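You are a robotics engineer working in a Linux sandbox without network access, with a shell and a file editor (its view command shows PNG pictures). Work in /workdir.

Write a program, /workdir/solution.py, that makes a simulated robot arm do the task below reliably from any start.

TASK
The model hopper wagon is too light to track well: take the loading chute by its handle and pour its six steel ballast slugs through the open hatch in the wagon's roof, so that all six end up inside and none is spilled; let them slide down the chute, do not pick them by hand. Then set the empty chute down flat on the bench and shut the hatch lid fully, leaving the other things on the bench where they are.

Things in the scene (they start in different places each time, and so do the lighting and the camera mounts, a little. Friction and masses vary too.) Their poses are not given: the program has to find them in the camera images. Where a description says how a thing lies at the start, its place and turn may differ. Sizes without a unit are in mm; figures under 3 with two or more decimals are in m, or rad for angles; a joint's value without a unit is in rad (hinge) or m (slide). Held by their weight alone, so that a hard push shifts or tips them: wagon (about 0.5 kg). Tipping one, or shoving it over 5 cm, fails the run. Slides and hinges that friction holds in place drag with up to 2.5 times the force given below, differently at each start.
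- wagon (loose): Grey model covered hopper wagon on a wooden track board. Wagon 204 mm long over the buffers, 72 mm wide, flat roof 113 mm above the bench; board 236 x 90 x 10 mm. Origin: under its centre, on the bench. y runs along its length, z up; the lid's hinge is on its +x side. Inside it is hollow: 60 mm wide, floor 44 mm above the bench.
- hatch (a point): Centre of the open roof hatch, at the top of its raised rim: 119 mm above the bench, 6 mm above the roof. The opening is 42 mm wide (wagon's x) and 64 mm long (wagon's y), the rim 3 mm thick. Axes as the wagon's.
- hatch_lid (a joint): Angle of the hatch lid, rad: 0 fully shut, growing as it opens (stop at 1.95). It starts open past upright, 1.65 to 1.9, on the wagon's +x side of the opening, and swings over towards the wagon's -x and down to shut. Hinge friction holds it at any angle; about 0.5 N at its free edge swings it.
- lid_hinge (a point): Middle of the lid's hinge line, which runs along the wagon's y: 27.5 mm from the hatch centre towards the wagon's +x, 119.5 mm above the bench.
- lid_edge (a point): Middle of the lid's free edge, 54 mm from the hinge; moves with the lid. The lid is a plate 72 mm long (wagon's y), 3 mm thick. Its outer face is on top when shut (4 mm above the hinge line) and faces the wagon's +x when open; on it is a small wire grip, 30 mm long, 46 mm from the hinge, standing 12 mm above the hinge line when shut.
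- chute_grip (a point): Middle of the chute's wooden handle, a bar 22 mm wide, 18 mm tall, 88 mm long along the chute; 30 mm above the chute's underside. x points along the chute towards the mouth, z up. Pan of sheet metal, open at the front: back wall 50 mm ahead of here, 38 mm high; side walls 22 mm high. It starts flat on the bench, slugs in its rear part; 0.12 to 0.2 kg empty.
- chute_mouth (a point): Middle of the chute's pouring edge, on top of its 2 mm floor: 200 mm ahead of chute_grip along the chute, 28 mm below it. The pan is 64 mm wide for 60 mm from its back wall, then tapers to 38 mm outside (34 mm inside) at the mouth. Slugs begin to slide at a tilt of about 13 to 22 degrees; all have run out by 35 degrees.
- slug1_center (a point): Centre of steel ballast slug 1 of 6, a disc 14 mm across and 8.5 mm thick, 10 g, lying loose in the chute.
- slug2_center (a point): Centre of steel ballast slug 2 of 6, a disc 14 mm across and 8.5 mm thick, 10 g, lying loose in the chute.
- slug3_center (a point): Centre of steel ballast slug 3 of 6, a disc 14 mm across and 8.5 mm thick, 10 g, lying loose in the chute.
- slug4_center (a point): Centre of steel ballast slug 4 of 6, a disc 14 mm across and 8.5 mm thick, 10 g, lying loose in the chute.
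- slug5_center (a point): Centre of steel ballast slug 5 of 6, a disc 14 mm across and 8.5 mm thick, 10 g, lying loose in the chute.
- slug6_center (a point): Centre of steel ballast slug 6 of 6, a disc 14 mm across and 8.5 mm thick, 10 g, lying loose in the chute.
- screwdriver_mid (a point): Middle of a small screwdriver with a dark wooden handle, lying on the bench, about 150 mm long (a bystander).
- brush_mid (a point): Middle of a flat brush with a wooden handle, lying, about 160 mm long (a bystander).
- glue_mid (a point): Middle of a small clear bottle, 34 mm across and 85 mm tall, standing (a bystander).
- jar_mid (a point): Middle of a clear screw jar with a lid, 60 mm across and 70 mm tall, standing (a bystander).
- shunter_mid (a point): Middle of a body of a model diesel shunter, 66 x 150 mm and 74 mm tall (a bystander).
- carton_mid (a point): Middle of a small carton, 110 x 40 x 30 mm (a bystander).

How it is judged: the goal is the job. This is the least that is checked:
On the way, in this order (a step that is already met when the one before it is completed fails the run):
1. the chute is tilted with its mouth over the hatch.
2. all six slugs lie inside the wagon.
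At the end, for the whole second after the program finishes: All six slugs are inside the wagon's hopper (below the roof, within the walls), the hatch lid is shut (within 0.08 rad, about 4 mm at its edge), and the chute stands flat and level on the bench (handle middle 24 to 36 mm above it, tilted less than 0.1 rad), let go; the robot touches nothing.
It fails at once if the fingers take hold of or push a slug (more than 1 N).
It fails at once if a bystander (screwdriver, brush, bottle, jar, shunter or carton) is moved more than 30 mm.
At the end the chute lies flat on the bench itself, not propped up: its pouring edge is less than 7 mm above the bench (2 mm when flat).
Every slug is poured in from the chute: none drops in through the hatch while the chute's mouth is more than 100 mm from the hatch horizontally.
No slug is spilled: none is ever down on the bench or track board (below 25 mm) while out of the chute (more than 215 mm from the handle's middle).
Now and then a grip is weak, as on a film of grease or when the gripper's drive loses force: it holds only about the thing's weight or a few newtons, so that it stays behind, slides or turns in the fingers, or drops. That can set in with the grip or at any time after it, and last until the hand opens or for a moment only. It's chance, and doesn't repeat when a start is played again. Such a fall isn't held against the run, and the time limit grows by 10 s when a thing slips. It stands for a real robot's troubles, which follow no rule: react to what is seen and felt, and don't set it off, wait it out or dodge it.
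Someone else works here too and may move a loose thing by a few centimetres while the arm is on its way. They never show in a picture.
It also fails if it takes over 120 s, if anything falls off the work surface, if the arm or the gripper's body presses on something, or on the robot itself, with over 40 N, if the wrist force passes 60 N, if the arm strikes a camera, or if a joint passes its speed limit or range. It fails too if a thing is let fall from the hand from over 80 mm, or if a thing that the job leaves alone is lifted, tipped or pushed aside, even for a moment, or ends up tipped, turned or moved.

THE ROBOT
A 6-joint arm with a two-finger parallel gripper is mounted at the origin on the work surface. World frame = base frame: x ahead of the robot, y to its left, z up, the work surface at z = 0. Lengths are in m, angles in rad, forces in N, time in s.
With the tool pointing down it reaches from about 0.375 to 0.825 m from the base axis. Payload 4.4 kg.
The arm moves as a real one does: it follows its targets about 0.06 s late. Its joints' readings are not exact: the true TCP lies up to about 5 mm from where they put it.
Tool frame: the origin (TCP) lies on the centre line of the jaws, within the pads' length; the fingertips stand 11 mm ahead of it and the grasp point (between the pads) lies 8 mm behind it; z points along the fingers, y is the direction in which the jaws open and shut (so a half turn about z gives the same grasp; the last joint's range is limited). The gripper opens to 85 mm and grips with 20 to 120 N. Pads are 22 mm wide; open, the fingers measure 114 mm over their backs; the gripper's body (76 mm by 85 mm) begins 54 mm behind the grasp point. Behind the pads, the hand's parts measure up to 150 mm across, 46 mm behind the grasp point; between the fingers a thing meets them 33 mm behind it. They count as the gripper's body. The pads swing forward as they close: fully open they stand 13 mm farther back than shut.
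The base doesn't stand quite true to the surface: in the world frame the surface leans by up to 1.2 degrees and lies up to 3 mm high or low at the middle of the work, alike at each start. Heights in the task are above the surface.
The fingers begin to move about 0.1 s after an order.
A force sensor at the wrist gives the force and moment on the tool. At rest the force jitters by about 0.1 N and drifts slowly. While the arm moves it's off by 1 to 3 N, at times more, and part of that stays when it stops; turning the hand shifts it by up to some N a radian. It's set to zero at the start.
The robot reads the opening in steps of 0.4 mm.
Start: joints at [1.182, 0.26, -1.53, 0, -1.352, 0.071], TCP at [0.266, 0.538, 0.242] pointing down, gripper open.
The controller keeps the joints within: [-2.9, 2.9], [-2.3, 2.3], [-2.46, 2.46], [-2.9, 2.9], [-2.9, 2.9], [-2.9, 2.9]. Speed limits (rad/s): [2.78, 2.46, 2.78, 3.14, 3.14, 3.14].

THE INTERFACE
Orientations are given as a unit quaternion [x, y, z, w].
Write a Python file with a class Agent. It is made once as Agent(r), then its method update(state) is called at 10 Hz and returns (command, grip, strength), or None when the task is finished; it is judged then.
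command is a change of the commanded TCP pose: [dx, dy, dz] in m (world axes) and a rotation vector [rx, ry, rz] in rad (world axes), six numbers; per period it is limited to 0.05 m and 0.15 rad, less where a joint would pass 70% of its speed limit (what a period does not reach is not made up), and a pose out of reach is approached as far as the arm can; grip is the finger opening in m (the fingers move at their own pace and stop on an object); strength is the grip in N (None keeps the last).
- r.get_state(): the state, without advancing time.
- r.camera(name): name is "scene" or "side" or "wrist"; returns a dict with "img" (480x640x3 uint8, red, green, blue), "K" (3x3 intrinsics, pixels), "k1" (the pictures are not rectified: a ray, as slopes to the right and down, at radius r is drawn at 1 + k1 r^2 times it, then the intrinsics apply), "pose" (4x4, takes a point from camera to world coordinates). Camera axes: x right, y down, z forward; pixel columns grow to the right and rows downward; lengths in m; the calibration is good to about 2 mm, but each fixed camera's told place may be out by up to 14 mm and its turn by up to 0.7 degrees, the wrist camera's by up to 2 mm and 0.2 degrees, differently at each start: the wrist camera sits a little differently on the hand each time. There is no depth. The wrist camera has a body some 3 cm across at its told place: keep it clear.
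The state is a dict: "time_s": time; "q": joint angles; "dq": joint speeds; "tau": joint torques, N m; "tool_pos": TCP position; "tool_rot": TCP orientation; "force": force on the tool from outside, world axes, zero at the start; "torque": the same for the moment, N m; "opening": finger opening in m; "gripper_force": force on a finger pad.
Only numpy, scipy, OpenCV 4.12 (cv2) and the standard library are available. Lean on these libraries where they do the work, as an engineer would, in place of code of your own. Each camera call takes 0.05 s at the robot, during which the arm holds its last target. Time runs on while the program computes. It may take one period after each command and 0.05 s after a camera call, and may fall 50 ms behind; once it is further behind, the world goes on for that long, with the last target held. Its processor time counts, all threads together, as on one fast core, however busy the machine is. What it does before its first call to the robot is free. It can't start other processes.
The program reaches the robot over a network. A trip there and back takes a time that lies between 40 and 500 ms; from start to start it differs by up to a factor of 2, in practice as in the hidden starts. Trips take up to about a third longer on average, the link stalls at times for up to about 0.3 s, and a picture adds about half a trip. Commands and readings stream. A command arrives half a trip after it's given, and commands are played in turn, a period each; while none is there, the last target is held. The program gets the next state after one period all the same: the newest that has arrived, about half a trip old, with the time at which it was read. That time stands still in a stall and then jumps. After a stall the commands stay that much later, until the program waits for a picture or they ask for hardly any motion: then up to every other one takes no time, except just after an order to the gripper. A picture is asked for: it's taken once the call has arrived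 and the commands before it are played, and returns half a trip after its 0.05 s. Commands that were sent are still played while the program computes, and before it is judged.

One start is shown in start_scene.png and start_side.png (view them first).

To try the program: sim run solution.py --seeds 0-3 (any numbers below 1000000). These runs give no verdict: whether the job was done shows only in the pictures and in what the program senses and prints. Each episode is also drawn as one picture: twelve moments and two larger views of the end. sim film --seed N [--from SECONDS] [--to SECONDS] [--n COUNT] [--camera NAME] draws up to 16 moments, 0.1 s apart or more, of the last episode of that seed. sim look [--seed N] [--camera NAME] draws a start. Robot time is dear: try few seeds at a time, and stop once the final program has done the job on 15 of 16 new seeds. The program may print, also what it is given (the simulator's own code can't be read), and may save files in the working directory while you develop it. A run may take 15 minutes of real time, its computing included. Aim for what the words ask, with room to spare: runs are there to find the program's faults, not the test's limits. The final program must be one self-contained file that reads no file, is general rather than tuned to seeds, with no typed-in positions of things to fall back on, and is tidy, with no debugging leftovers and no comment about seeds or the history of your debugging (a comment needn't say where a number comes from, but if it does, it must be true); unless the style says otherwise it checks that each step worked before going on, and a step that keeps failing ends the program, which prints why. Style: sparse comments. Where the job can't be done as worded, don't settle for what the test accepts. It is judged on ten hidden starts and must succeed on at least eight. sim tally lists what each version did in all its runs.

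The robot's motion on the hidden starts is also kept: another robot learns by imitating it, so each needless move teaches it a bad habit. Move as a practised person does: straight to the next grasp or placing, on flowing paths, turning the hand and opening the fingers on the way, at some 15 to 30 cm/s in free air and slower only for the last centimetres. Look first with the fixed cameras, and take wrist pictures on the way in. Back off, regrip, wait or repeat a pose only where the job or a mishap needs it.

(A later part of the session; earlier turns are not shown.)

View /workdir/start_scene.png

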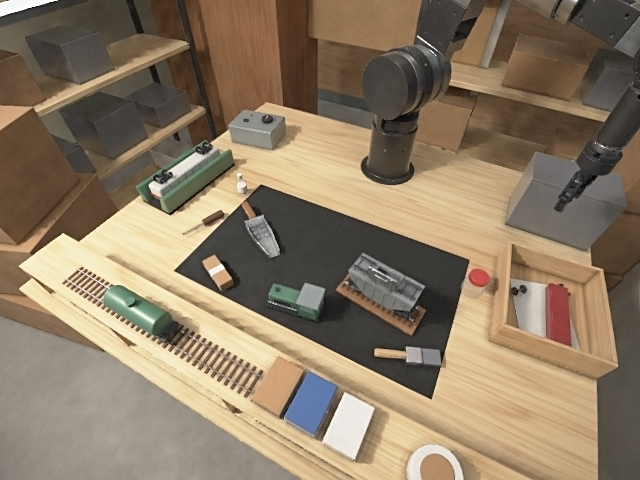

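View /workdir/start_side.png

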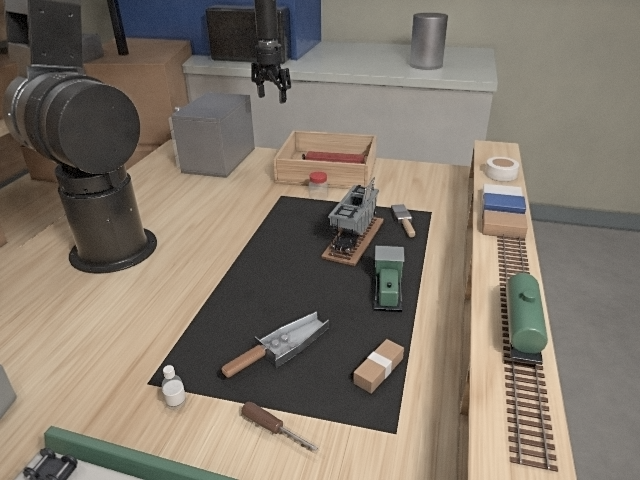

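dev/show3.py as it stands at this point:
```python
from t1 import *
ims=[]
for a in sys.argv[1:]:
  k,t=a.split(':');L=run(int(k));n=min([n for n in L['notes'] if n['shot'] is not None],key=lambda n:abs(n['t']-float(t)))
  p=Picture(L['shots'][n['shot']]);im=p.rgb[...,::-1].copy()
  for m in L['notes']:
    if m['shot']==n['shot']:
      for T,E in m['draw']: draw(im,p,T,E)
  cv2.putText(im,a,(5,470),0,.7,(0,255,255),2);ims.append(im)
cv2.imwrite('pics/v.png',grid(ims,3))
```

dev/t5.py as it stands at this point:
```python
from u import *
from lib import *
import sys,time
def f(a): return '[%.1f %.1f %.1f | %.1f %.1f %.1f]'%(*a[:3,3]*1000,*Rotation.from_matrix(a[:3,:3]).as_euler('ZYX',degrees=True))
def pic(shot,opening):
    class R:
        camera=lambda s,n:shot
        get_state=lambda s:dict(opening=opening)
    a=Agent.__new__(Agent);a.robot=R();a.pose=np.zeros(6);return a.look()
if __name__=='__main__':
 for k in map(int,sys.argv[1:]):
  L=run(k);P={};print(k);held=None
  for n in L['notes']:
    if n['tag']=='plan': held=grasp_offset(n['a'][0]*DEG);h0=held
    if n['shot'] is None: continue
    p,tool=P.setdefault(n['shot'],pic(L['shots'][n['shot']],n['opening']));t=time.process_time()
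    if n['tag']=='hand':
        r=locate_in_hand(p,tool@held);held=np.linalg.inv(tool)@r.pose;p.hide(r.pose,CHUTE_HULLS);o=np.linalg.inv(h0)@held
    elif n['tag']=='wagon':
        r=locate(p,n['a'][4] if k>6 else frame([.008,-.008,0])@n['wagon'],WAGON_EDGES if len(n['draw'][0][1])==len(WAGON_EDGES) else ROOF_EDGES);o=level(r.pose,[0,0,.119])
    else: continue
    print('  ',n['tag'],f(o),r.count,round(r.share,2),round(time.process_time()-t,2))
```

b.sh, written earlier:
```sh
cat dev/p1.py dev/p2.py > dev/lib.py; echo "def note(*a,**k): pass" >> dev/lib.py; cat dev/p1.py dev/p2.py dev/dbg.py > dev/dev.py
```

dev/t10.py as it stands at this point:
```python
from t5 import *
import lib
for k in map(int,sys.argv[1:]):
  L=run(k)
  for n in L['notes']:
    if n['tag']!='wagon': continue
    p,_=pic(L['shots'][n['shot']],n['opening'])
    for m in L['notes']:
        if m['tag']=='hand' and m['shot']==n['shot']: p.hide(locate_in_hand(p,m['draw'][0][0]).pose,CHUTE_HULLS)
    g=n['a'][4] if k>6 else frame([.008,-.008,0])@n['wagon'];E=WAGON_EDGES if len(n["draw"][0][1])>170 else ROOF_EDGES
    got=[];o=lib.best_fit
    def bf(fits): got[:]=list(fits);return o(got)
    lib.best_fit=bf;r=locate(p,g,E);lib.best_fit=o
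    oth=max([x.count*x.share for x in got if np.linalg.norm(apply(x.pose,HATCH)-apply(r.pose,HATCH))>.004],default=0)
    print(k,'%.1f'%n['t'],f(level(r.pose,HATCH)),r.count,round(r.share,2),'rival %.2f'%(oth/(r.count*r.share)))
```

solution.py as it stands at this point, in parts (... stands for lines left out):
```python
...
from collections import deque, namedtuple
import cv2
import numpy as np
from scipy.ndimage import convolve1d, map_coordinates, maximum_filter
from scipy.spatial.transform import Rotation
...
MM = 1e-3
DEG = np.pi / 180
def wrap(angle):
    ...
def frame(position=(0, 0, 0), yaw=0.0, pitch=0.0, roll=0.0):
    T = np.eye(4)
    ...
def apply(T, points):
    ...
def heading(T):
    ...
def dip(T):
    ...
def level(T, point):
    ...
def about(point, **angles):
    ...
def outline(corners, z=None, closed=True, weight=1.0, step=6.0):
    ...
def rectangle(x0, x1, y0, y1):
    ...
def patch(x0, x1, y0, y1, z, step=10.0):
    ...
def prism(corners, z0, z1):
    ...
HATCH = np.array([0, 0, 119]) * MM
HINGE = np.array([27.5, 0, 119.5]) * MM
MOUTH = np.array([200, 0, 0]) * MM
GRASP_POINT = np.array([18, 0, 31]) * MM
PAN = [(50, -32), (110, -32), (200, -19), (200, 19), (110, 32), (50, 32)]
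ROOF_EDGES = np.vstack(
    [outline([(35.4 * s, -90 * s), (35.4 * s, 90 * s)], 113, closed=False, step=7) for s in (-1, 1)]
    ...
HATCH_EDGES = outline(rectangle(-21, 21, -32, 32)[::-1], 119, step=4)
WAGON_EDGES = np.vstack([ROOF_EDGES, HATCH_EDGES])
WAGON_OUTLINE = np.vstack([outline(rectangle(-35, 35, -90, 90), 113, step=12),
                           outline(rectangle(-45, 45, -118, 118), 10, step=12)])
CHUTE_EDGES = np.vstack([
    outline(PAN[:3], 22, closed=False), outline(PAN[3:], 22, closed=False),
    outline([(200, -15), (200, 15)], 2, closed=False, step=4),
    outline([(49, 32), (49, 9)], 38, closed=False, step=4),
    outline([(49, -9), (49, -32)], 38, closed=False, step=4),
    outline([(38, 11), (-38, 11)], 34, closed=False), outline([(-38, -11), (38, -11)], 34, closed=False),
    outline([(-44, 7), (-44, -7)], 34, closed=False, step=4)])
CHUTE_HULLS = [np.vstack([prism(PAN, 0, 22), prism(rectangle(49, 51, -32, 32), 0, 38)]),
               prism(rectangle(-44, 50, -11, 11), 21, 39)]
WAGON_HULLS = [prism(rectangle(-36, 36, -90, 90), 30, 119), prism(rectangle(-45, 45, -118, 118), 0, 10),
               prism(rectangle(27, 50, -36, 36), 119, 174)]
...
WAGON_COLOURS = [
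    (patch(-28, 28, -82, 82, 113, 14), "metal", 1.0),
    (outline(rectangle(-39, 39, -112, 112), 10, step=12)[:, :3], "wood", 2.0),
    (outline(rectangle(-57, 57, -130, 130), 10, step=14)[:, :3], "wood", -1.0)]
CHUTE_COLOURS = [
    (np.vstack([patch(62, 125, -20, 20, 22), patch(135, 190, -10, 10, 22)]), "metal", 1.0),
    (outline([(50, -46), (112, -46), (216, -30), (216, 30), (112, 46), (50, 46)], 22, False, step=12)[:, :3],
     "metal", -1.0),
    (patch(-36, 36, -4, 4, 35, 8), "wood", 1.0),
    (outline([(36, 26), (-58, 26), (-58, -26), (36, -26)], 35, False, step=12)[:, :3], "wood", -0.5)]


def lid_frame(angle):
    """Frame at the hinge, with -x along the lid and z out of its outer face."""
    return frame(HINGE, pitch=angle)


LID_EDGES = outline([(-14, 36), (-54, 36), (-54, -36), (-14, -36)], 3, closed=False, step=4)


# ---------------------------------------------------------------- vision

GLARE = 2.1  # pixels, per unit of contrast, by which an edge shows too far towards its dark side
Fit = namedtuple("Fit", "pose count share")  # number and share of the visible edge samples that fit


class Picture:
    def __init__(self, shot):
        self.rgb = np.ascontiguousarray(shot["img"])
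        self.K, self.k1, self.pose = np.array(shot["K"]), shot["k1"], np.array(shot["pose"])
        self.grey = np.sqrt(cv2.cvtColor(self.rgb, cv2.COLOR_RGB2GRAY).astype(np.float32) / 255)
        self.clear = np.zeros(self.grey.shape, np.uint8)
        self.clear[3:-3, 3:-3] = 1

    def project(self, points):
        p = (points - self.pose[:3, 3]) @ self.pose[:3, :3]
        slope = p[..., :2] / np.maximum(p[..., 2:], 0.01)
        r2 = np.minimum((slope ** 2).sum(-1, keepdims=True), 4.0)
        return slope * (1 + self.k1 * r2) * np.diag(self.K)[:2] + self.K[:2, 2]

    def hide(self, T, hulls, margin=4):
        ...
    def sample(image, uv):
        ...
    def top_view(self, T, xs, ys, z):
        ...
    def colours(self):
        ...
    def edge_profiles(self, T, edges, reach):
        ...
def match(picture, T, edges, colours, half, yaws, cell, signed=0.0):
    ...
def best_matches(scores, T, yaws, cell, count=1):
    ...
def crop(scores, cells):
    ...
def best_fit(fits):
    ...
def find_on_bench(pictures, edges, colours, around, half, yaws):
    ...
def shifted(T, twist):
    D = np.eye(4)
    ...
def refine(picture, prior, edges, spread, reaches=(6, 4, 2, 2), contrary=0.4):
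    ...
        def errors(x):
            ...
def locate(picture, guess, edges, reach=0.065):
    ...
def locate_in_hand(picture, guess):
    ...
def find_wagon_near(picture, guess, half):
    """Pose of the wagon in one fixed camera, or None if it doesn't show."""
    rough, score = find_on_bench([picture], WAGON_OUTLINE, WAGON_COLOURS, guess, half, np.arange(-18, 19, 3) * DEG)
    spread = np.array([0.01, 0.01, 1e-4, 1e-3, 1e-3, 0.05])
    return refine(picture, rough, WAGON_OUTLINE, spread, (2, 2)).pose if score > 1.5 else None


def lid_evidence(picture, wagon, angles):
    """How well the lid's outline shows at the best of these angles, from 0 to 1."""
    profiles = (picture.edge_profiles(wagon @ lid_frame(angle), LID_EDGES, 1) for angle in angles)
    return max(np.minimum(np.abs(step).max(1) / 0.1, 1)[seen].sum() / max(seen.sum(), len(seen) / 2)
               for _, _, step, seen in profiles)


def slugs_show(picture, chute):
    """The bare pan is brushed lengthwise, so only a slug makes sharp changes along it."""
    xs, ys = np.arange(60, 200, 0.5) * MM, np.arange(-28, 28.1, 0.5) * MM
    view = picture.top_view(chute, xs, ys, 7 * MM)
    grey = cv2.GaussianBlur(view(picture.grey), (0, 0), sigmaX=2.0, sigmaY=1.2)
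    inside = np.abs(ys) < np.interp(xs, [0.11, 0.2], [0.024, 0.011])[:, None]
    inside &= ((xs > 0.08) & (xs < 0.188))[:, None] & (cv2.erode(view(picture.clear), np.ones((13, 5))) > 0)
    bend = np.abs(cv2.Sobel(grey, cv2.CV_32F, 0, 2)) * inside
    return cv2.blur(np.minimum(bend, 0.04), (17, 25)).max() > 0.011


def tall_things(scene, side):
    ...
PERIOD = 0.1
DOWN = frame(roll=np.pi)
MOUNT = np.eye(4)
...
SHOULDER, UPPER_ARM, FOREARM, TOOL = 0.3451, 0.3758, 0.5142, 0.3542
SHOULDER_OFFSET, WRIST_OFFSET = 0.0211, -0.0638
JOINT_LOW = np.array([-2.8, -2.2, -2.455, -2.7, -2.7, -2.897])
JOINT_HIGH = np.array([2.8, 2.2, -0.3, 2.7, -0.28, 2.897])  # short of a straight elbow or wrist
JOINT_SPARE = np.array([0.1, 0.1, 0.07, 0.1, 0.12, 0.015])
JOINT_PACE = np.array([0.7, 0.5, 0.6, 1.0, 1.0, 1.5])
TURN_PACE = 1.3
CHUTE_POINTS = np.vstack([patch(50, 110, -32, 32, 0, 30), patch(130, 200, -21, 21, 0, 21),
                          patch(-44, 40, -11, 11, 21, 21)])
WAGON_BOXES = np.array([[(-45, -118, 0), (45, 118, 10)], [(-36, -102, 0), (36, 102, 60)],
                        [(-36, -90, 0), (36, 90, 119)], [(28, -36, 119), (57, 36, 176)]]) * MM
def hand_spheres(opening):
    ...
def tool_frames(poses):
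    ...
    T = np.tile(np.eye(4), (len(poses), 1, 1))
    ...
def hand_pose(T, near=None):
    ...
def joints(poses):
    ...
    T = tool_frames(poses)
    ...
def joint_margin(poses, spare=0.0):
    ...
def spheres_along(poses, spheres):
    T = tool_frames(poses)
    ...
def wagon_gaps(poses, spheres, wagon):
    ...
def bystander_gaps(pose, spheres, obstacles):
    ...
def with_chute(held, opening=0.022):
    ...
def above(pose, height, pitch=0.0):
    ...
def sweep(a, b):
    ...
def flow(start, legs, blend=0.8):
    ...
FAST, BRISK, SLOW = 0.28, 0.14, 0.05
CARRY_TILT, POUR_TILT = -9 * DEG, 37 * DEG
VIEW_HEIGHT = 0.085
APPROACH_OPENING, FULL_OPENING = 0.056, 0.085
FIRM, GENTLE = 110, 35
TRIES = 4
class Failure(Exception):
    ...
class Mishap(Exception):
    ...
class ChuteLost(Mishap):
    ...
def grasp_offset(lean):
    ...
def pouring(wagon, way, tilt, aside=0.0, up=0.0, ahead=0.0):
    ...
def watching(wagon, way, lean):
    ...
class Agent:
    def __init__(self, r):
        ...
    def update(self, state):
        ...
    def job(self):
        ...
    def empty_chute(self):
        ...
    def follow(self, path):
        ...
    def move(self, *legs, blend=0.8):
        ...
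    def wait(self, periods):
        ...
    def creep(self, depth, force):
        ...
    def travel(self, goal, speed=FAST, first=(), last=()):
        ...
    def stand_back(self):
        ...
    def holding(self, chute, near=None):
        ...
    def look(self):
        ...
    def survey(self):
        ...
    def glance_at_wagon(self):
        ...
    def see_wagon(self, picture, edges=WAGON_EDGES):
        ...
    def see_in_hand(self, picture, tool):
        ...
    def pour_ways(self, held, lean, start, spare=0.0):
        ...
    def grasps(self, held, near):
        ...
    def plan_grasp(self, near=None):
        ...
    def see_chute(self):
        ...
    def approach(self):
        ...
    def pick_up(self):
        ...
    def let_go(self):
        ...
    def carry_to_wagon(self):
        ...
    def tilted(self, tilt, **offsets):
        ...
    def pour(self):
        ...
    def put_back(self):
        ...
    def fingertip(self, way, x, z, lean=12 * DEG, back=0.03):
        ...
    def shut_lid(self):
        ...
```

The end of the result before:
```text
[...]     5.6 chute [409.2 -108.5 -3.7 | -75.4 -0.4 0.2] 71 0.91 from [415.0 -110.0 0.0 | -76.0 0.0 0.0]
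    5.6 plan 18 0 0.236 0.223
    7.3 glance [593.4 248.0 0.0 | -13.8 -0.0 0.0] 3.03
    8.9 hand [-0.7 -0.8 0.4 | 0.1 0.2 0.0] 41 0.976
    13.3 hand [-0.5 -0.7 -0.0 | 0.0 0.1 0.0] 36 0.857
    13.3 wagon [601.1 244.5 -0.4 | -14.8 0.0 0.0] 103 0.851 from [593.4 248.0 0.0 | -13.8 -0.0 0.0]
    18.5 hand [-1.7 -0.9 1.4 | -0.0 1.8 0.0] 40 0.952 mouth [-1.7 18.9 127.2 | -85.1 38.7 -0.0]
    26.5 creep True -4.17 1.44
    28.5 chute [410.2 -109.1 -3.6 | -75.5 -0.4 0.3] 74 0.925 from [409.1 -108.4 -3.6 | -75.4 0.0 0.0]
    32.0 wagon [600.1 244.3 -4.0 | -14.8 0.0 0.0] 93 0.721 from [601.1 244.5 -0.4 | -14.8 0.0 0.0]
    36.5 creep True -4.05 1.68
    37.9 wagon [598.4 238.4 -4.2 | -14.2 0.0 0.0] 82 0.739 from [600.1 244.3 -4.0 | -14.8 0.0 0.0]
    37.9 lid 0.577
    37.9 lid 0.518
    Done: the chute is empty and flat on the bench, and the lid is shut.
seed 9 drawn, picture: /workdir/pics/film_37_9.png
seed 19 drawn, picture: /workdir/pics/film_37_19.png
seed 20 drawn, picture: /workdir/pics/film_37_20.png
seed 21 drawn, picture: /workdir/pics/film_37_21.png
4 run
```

```bash
cd /workdir; python3 dev/show3.py 15:34.3 15:40.2 16:28.8 16:34.2 18:25.4 18:30.5 17:32 17:37.9 16:12.8
```

View /workdir/pics/v.png

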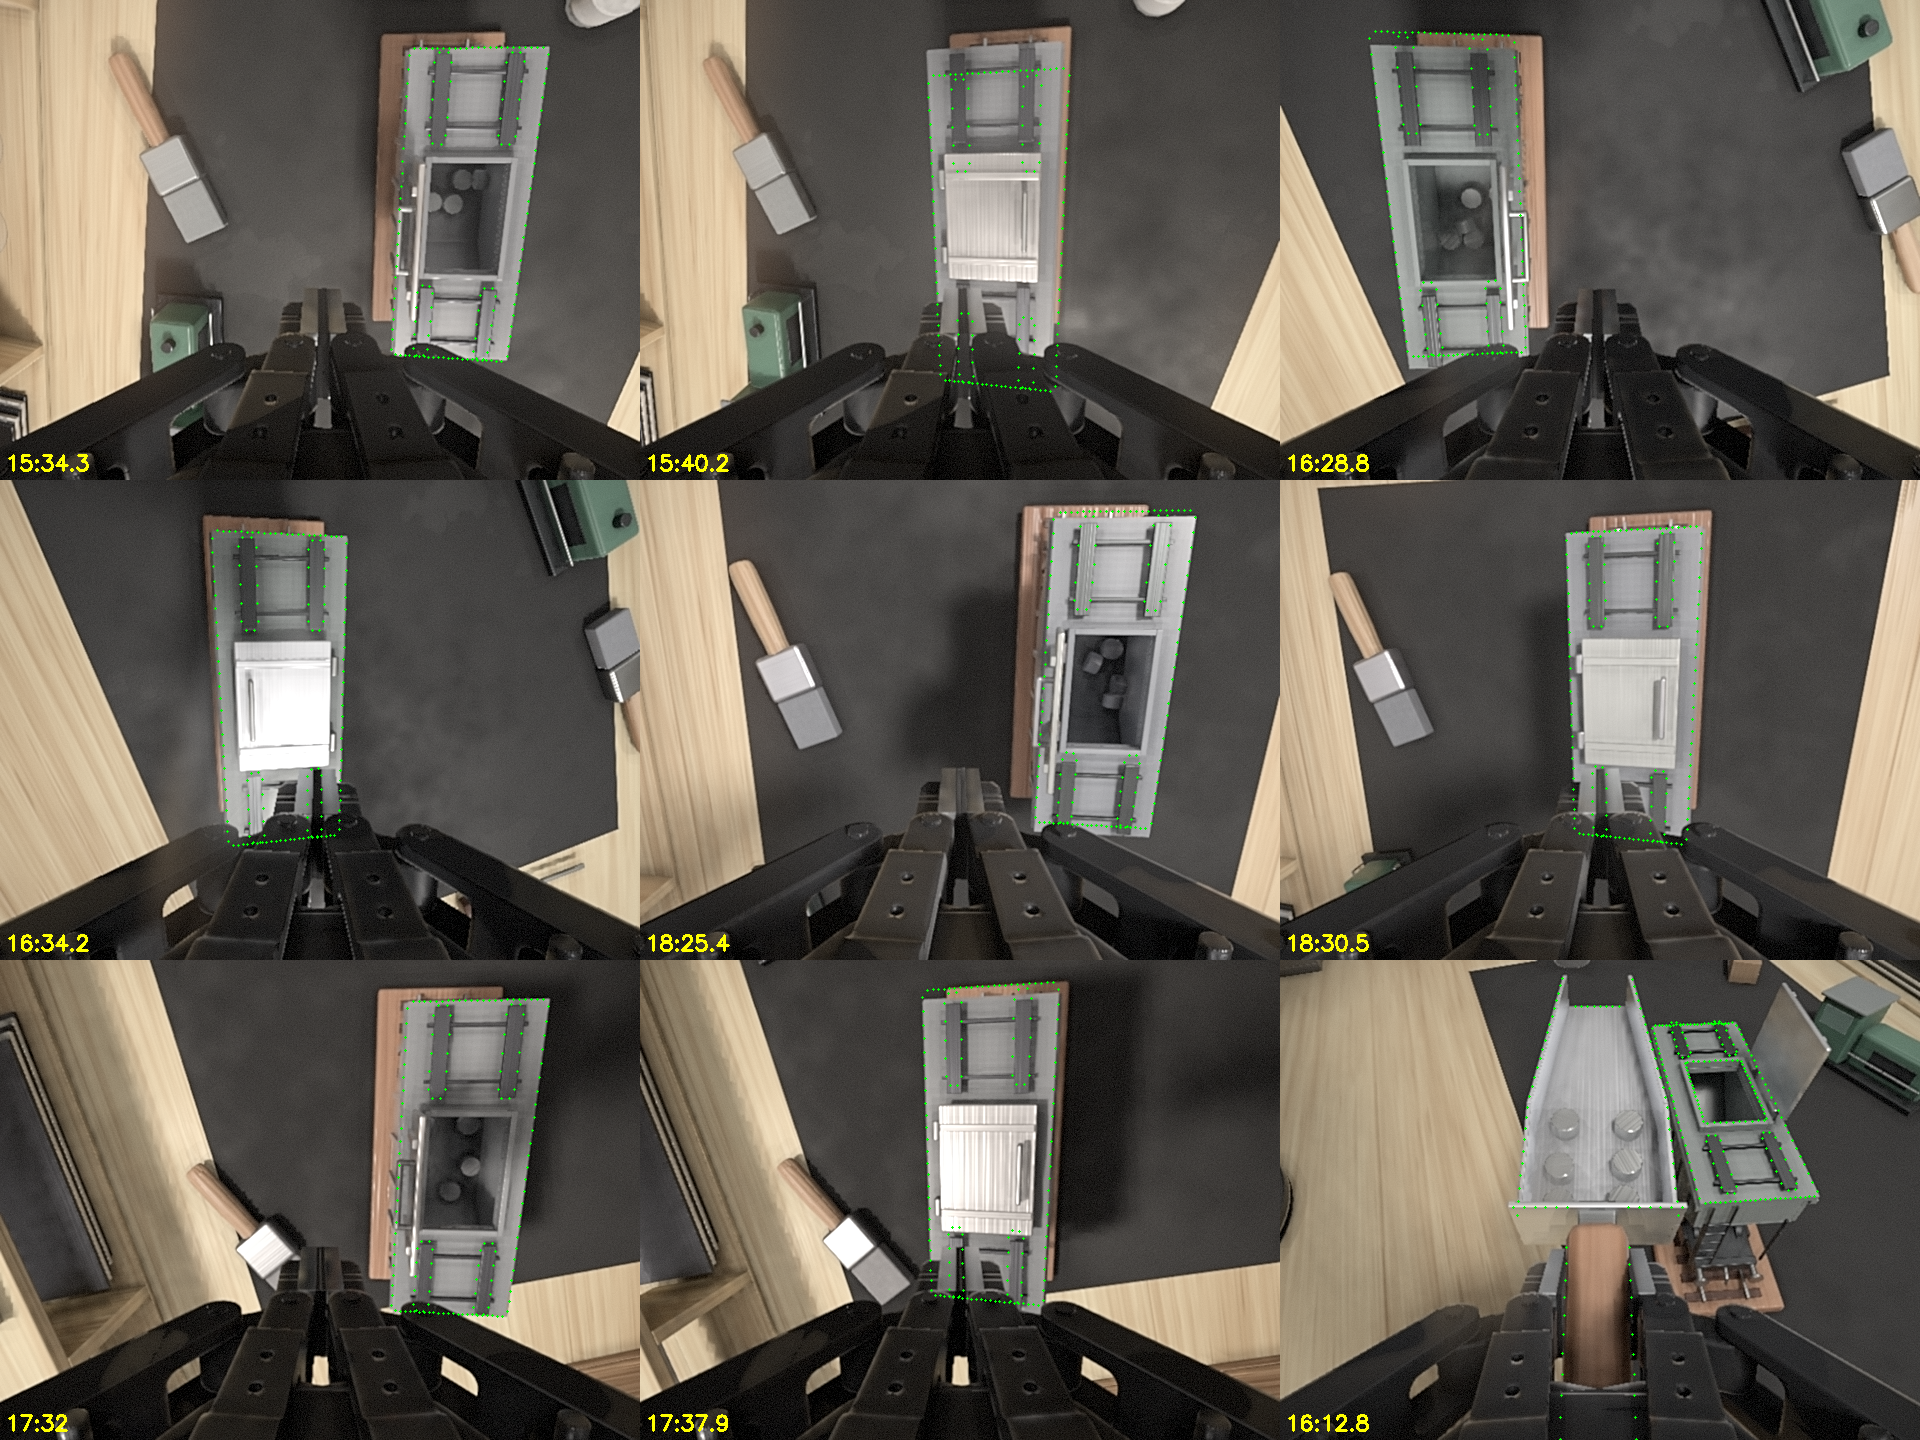

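```bash
cd /workdir; python3 - <<'E'
s=open('solution.py').read()
def R(a,b):
    global s
    assert a in s,a
    s=s.replace(a,b)
R('''    def project(self, points):''','''    def use_blue(self):
        """In blue light the grey roof stands out from the wooden board under it."""
        self.grey = np.sqrt(self.rgb[..., 2].astype(np.float32) / 255)
        return self

    def project(self, points):''')
R('''LID_EDGES = outline([(-14, 36), (-54, 36), (-54, -36), (-14, -36)], 3, closed=False, step=4)
''','''LID_EDGES = outline([(-14, 36), (-54, 36), (-54, -36), (-14, -36)], 3, closed=False, step=4)
SHUT_WAGON_EDGES = np.vstack([ROOF_EDGES, outline(rectangle(-26.5, 24.5, -36, 36), 123.5, step=4)])
''')
a=s.index("def lid_evidence");b=s.index("def slugs_show")
s=s[:a]+'''def evidence(picture, T, edges):
    """How well these edges show, from 0 to 1."""
    _, _, step, seen = picture.edge_profiles(T, edges, 1)
    return np.minimum(np.abs(step).max(1) / 0.1, 1)[seen].sum() / max(seen.sum(), len(seen) / 2)


def lid_evidence(picture, wagon, angles):
    return max(evidence(picture, wagon @ lid_frame(angle), LID_EDGES) for angle in angles)


'''+s[b:]
open('solution.py','w').write(s)
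E
sh dev/b.sh; cat > dev/t10.py <<'E'
from t5 import *
import lib
for k in map(int,sys.argv[1:]):
  L=run(k);lids=[n['shot'] for n in L['notes'] if n['tag']=='wagon' and any(m['tag']=='lid' and m['t']==n['t'] for m in L['notes'])]
  g=[n for n in L['notes'] if n['tag']=='wagon'][0]['a'][4]
  for n in L['notes']:
    if n['tag']!='wagon': continue
    p,_=pic(L['shots'][n['shot']],n['opening'])
    for m in L['notes']:
        if m['tag']=='hand' and m['shot']==n['shot']: p.hide(m['draw'][0][0],CHUTE_HULLS)
    E=SHUT_WAGON_EDGES if n['shot'] in lids else WAGON_EDGES;p.use_blue()
    got=[];o=lib.best_fit
    def bf(fits): got[:]=list(fits);return o(got)
    lib.best_fit=bf;r=locate(p,g,E);lib.best_fit=o;g=level(r.pose,HATCH)
    oth=max([x.count*x.share for x in got if np.linalg.norm(apply(x.pose,HATCH)-apply(r.pose,HATCH))>.004],default=0)
    print(k,'%.1f'%n['t'],f(g),r.count,round(r.share,2),'rival %.2f'%(oth/(r.count*r.share)),'SHUT' if n['shot'] in lids else '    ','hatch %.2f shut %.2f ajar %.2f'%(evidence(p,r.pose,HATCH_EDGES),lid_evidence(p,r.pose,(0,.03)),lid_evidence(p,r.pose,np.arange(.15,.8,.04))))
E
python3 dev/t10.py 7 8 10 11 12 13 14 15 16 17 18
```

```text
7 12.5 [604.8 -253.2 -1.6 | 12.2 0.0 0.0] 88 0.9 rival 0.54      hatch 0.86 shut 0.81 ajar 0.51
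7 31.9 [602.5 -256.6 -0.0 | 11.7 0.0 0.0] 144 0.8 rival 0.38      hatch 0.93 shut 0.42 ajar 0.81
7 38.4 [601.2 -257.0 -0.2 | 11.6 0.0 0.0] 156 0.78 rival 0.48 SHUT hatch 0.37 shut 0.99 ajar 0.84
8 14.0 [580.2 -114.5 -0.3 | 15.2 0.0 0.0] 165 0.8 rival 0.54      hatch 0.99 shut 0.89 ajar 0.58
8 32.2 [576.7 -114.2 -1.1 | 15.1 0.0 0.0] 139 0.77 rival 0.22      hatch 1.00 shut 0.35 ajar 0.80
8 39.3 [575.7 -115.1 -1.7 | 15.0 0.0 0.0] 146 0.73 rival 0.41 SHUT hatch 0.20 shut 1.00 ajar 0.87
10 14.8 [457.8 204.9 -4.8 | -15.5 0.0 0.0] 64 0.79 rival 0.46      hatch 0.42 shut 0.63 ajar 0.50
10 16.5 [457.1 204.7 -3.9 | -15.6 0.0 0.0] 62 0.78 rival 0.29      hatch 0.65 shut 0.77 ajar 0.61
10 33.3 [461.1 204.5 -4.4 | -15.8 0.0 0.0] 102 0.53 rival 0.45      hatch 0.73 shut 0.30 ajar 0.52
10 40.3 [459.9 207.1 -3.7 | -15.9 0.0 0.0] 156 0.78 rival 0.53 SHUT hatch 0.24 shut 1.00 ajar 0.87
11 13.9 [529.2 -216.6 7.4 | 10.3 0.0 0.0] 70 0.55 rival 0.94      hatch 0.57 shut 0.73 ajar 0.49
11 31.2 [537.3 -238.9 0.4 | 7.6 0.0 0.0] 86 0.63 rival 0.71      hatch 0.56 shut 0.17 ajar 0.68
11 35.8 [533.5 -230.9 -1.1 | 8.7 0.0 0.0] 123 0.79 rival 0.53 SHUT hatch 0.27 shut 0.98 ajar 0.82
11 37.8 [531.9 -232.3 -4.5 | 8.7 0.0 0.0] 105 0.61 rival 0.67      hatch 0.27 shut 0.45 ajar 0.84
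11 42.6 [532.8 -242.6 1.3 | 9.4 0.0 0.0] 97 0.69 rival 0.95 SHUT hatch 0.18 shut 0.76 ajar 0.73
12 13.8 [642.6 -279.7 2.1 | -5.7 0.0 0.0] 153 0.74 rival 0.72      hatch 1.00 shut 0.98 ajar 0.70
12 29.0 [639.8 -278.6 1.6 | -5.9 0.0 0.0] 126 0.77 rival 0.38      hatch 0.83 shut 0.28 ajar 0.59
12 34.4 [638.3 -277.5 2.9 | -5.2 0.0 0.0] 135 0.86 rival 0.50 SHUT hatch 0.22 shut 0.96 ajar 0.87
13 12.9 [508.9 58.6 -3.9 | -4.8 0.0 0.0] 162 0.83 rival 0.65      hatch 1.00 shut 0.95 ajar 0.71
13 28.7 [508.8 58.5 -2.8 | -4.9 0.0 0.0] 99 0.72 rival 0.79      hatch 0.82 shut 0.30 ajar 0.59
13 33.0 [512.7 56.4 -2.9 | -4.8 0.0 0.0] 100 0.77 rival 0.54 SHUT hatch 0.27 shut 1.00 ajar 0.67
13 35.0 [510.7 57.7 -6.8 | -4.9 0.0 0.0] 98 0.62 rival 0.72      hatch 0.36 shut 0.57 ajar 0.92
13 39.9 [509.5 55.7 -1.8 | -5.1 0.0 0.0] 126 0.8 rival 0.73 SHUT hatch 0.26 shut 1.00 ajar 0.82
14 12.2 [639.9 -155.3 -2.4 | -14.6 0.0 0.0] 159 0.77 rival 0.60      hatch 1.00 shut 0.97 ajar 0.73
14 29.0 [639.8 -156.0 2.0 | -14.5 0.0 0.0] 102 0.77 rival 0.45      hatch 1.00 shut 0.27 ajar 0.49
14 35.4 [636.6 -155.2 1.6 | -15.4 0.0 0.0] 73 0.55 rival 0.72 SHUT hatch 0.77 shut 0.21 ajar 0.67
14 37.5 [638.6 -155.9 0.4 | -15.5 0.0 0.0] 103 0.8 rival 0.46      hatch 1.00 shut 0.14 ajar 0.73
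14 43.1 [636.9 -155.7 2.1 | -15.4 0.0 0.0] 122 0.78 rival 0.77 SHUT hatch 0.16 shut 0.95 ajar 0.80
15 19.2 [536.3 -231.9 0.3 | 9.1 0.0 0.0] 121 0.85 rival 0.54      hatch 0.82 shut 0.95 ajar 0.54
15 34.3 [534.1 -231.5 -0.4 | 8.7 0.0 0.0] 134 0.76 rival 0.61      hatch 0.99 shut 0.34 ajar 0.66
15 40.2 [531.2 -229.9 -2.6 | 9.8 0.0 0.0] 146 0.88 rival 0.57 SHUT hatch 0.25 shut 0.99 ajar 0.68
16 12.8 [451.9 -103.9 -5.3 | -15.2 0.0 0.0] 138 0.73 rival 0.49      hatch 0.89 shut 0.97 ajar 0.61
16 28.8 [452.3 -106.3 -2.9 | -15.6 0.0 0.0] 150 0.88 rival 0.46      hatch 0.98 shut 0.39 ajar 0.56
16 34.2 [449.5 -105.1 -5.3 | -16.1 0.0 0.0] 135 0.87 rival 0.59 SHUT hatch 0.22 shut 1.00 ajar 0.69
17 13.3 [601.1 244.5 -0.4 | -14.8 0.0 0.0] 103 0.85 rival 0.45      hatch 0.82 shut 0.98 ajar 0.75
17 32.0 [600.2 244.6 -2.4 | -14.7 0.0 0.0] 143 0.81 rival 0.33      hatch 0.95 shut 0.27 ajar 0.60
17 37.9 [599.6 243.3 -4.0 | -14.3 0.0 0.0] 153 0.89 rival 0.54 SHUT hatch 0.26 shut 1.00 ajar 0.87
18 10.6 [490.3 -244.1 0.0 | 0.5 0.0 0.0] 110 0.79 rival 0.72      hatch 0.99 shut 0.92 ajar 0.86
18 25.4 [488.4 -244.0 -3.1 | 0.4 0.0 0.0] 153 0.8 rival 0.45      hatch 1.00 shut 0.18 ajar 0.45
18 30.5 [485.6 -242.3 -2.1 | 0.9 0.0 0.0] 116 0.74 rival 0.57 SHUT hatch 0.18 shut 1.00 ajar 0.59
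```

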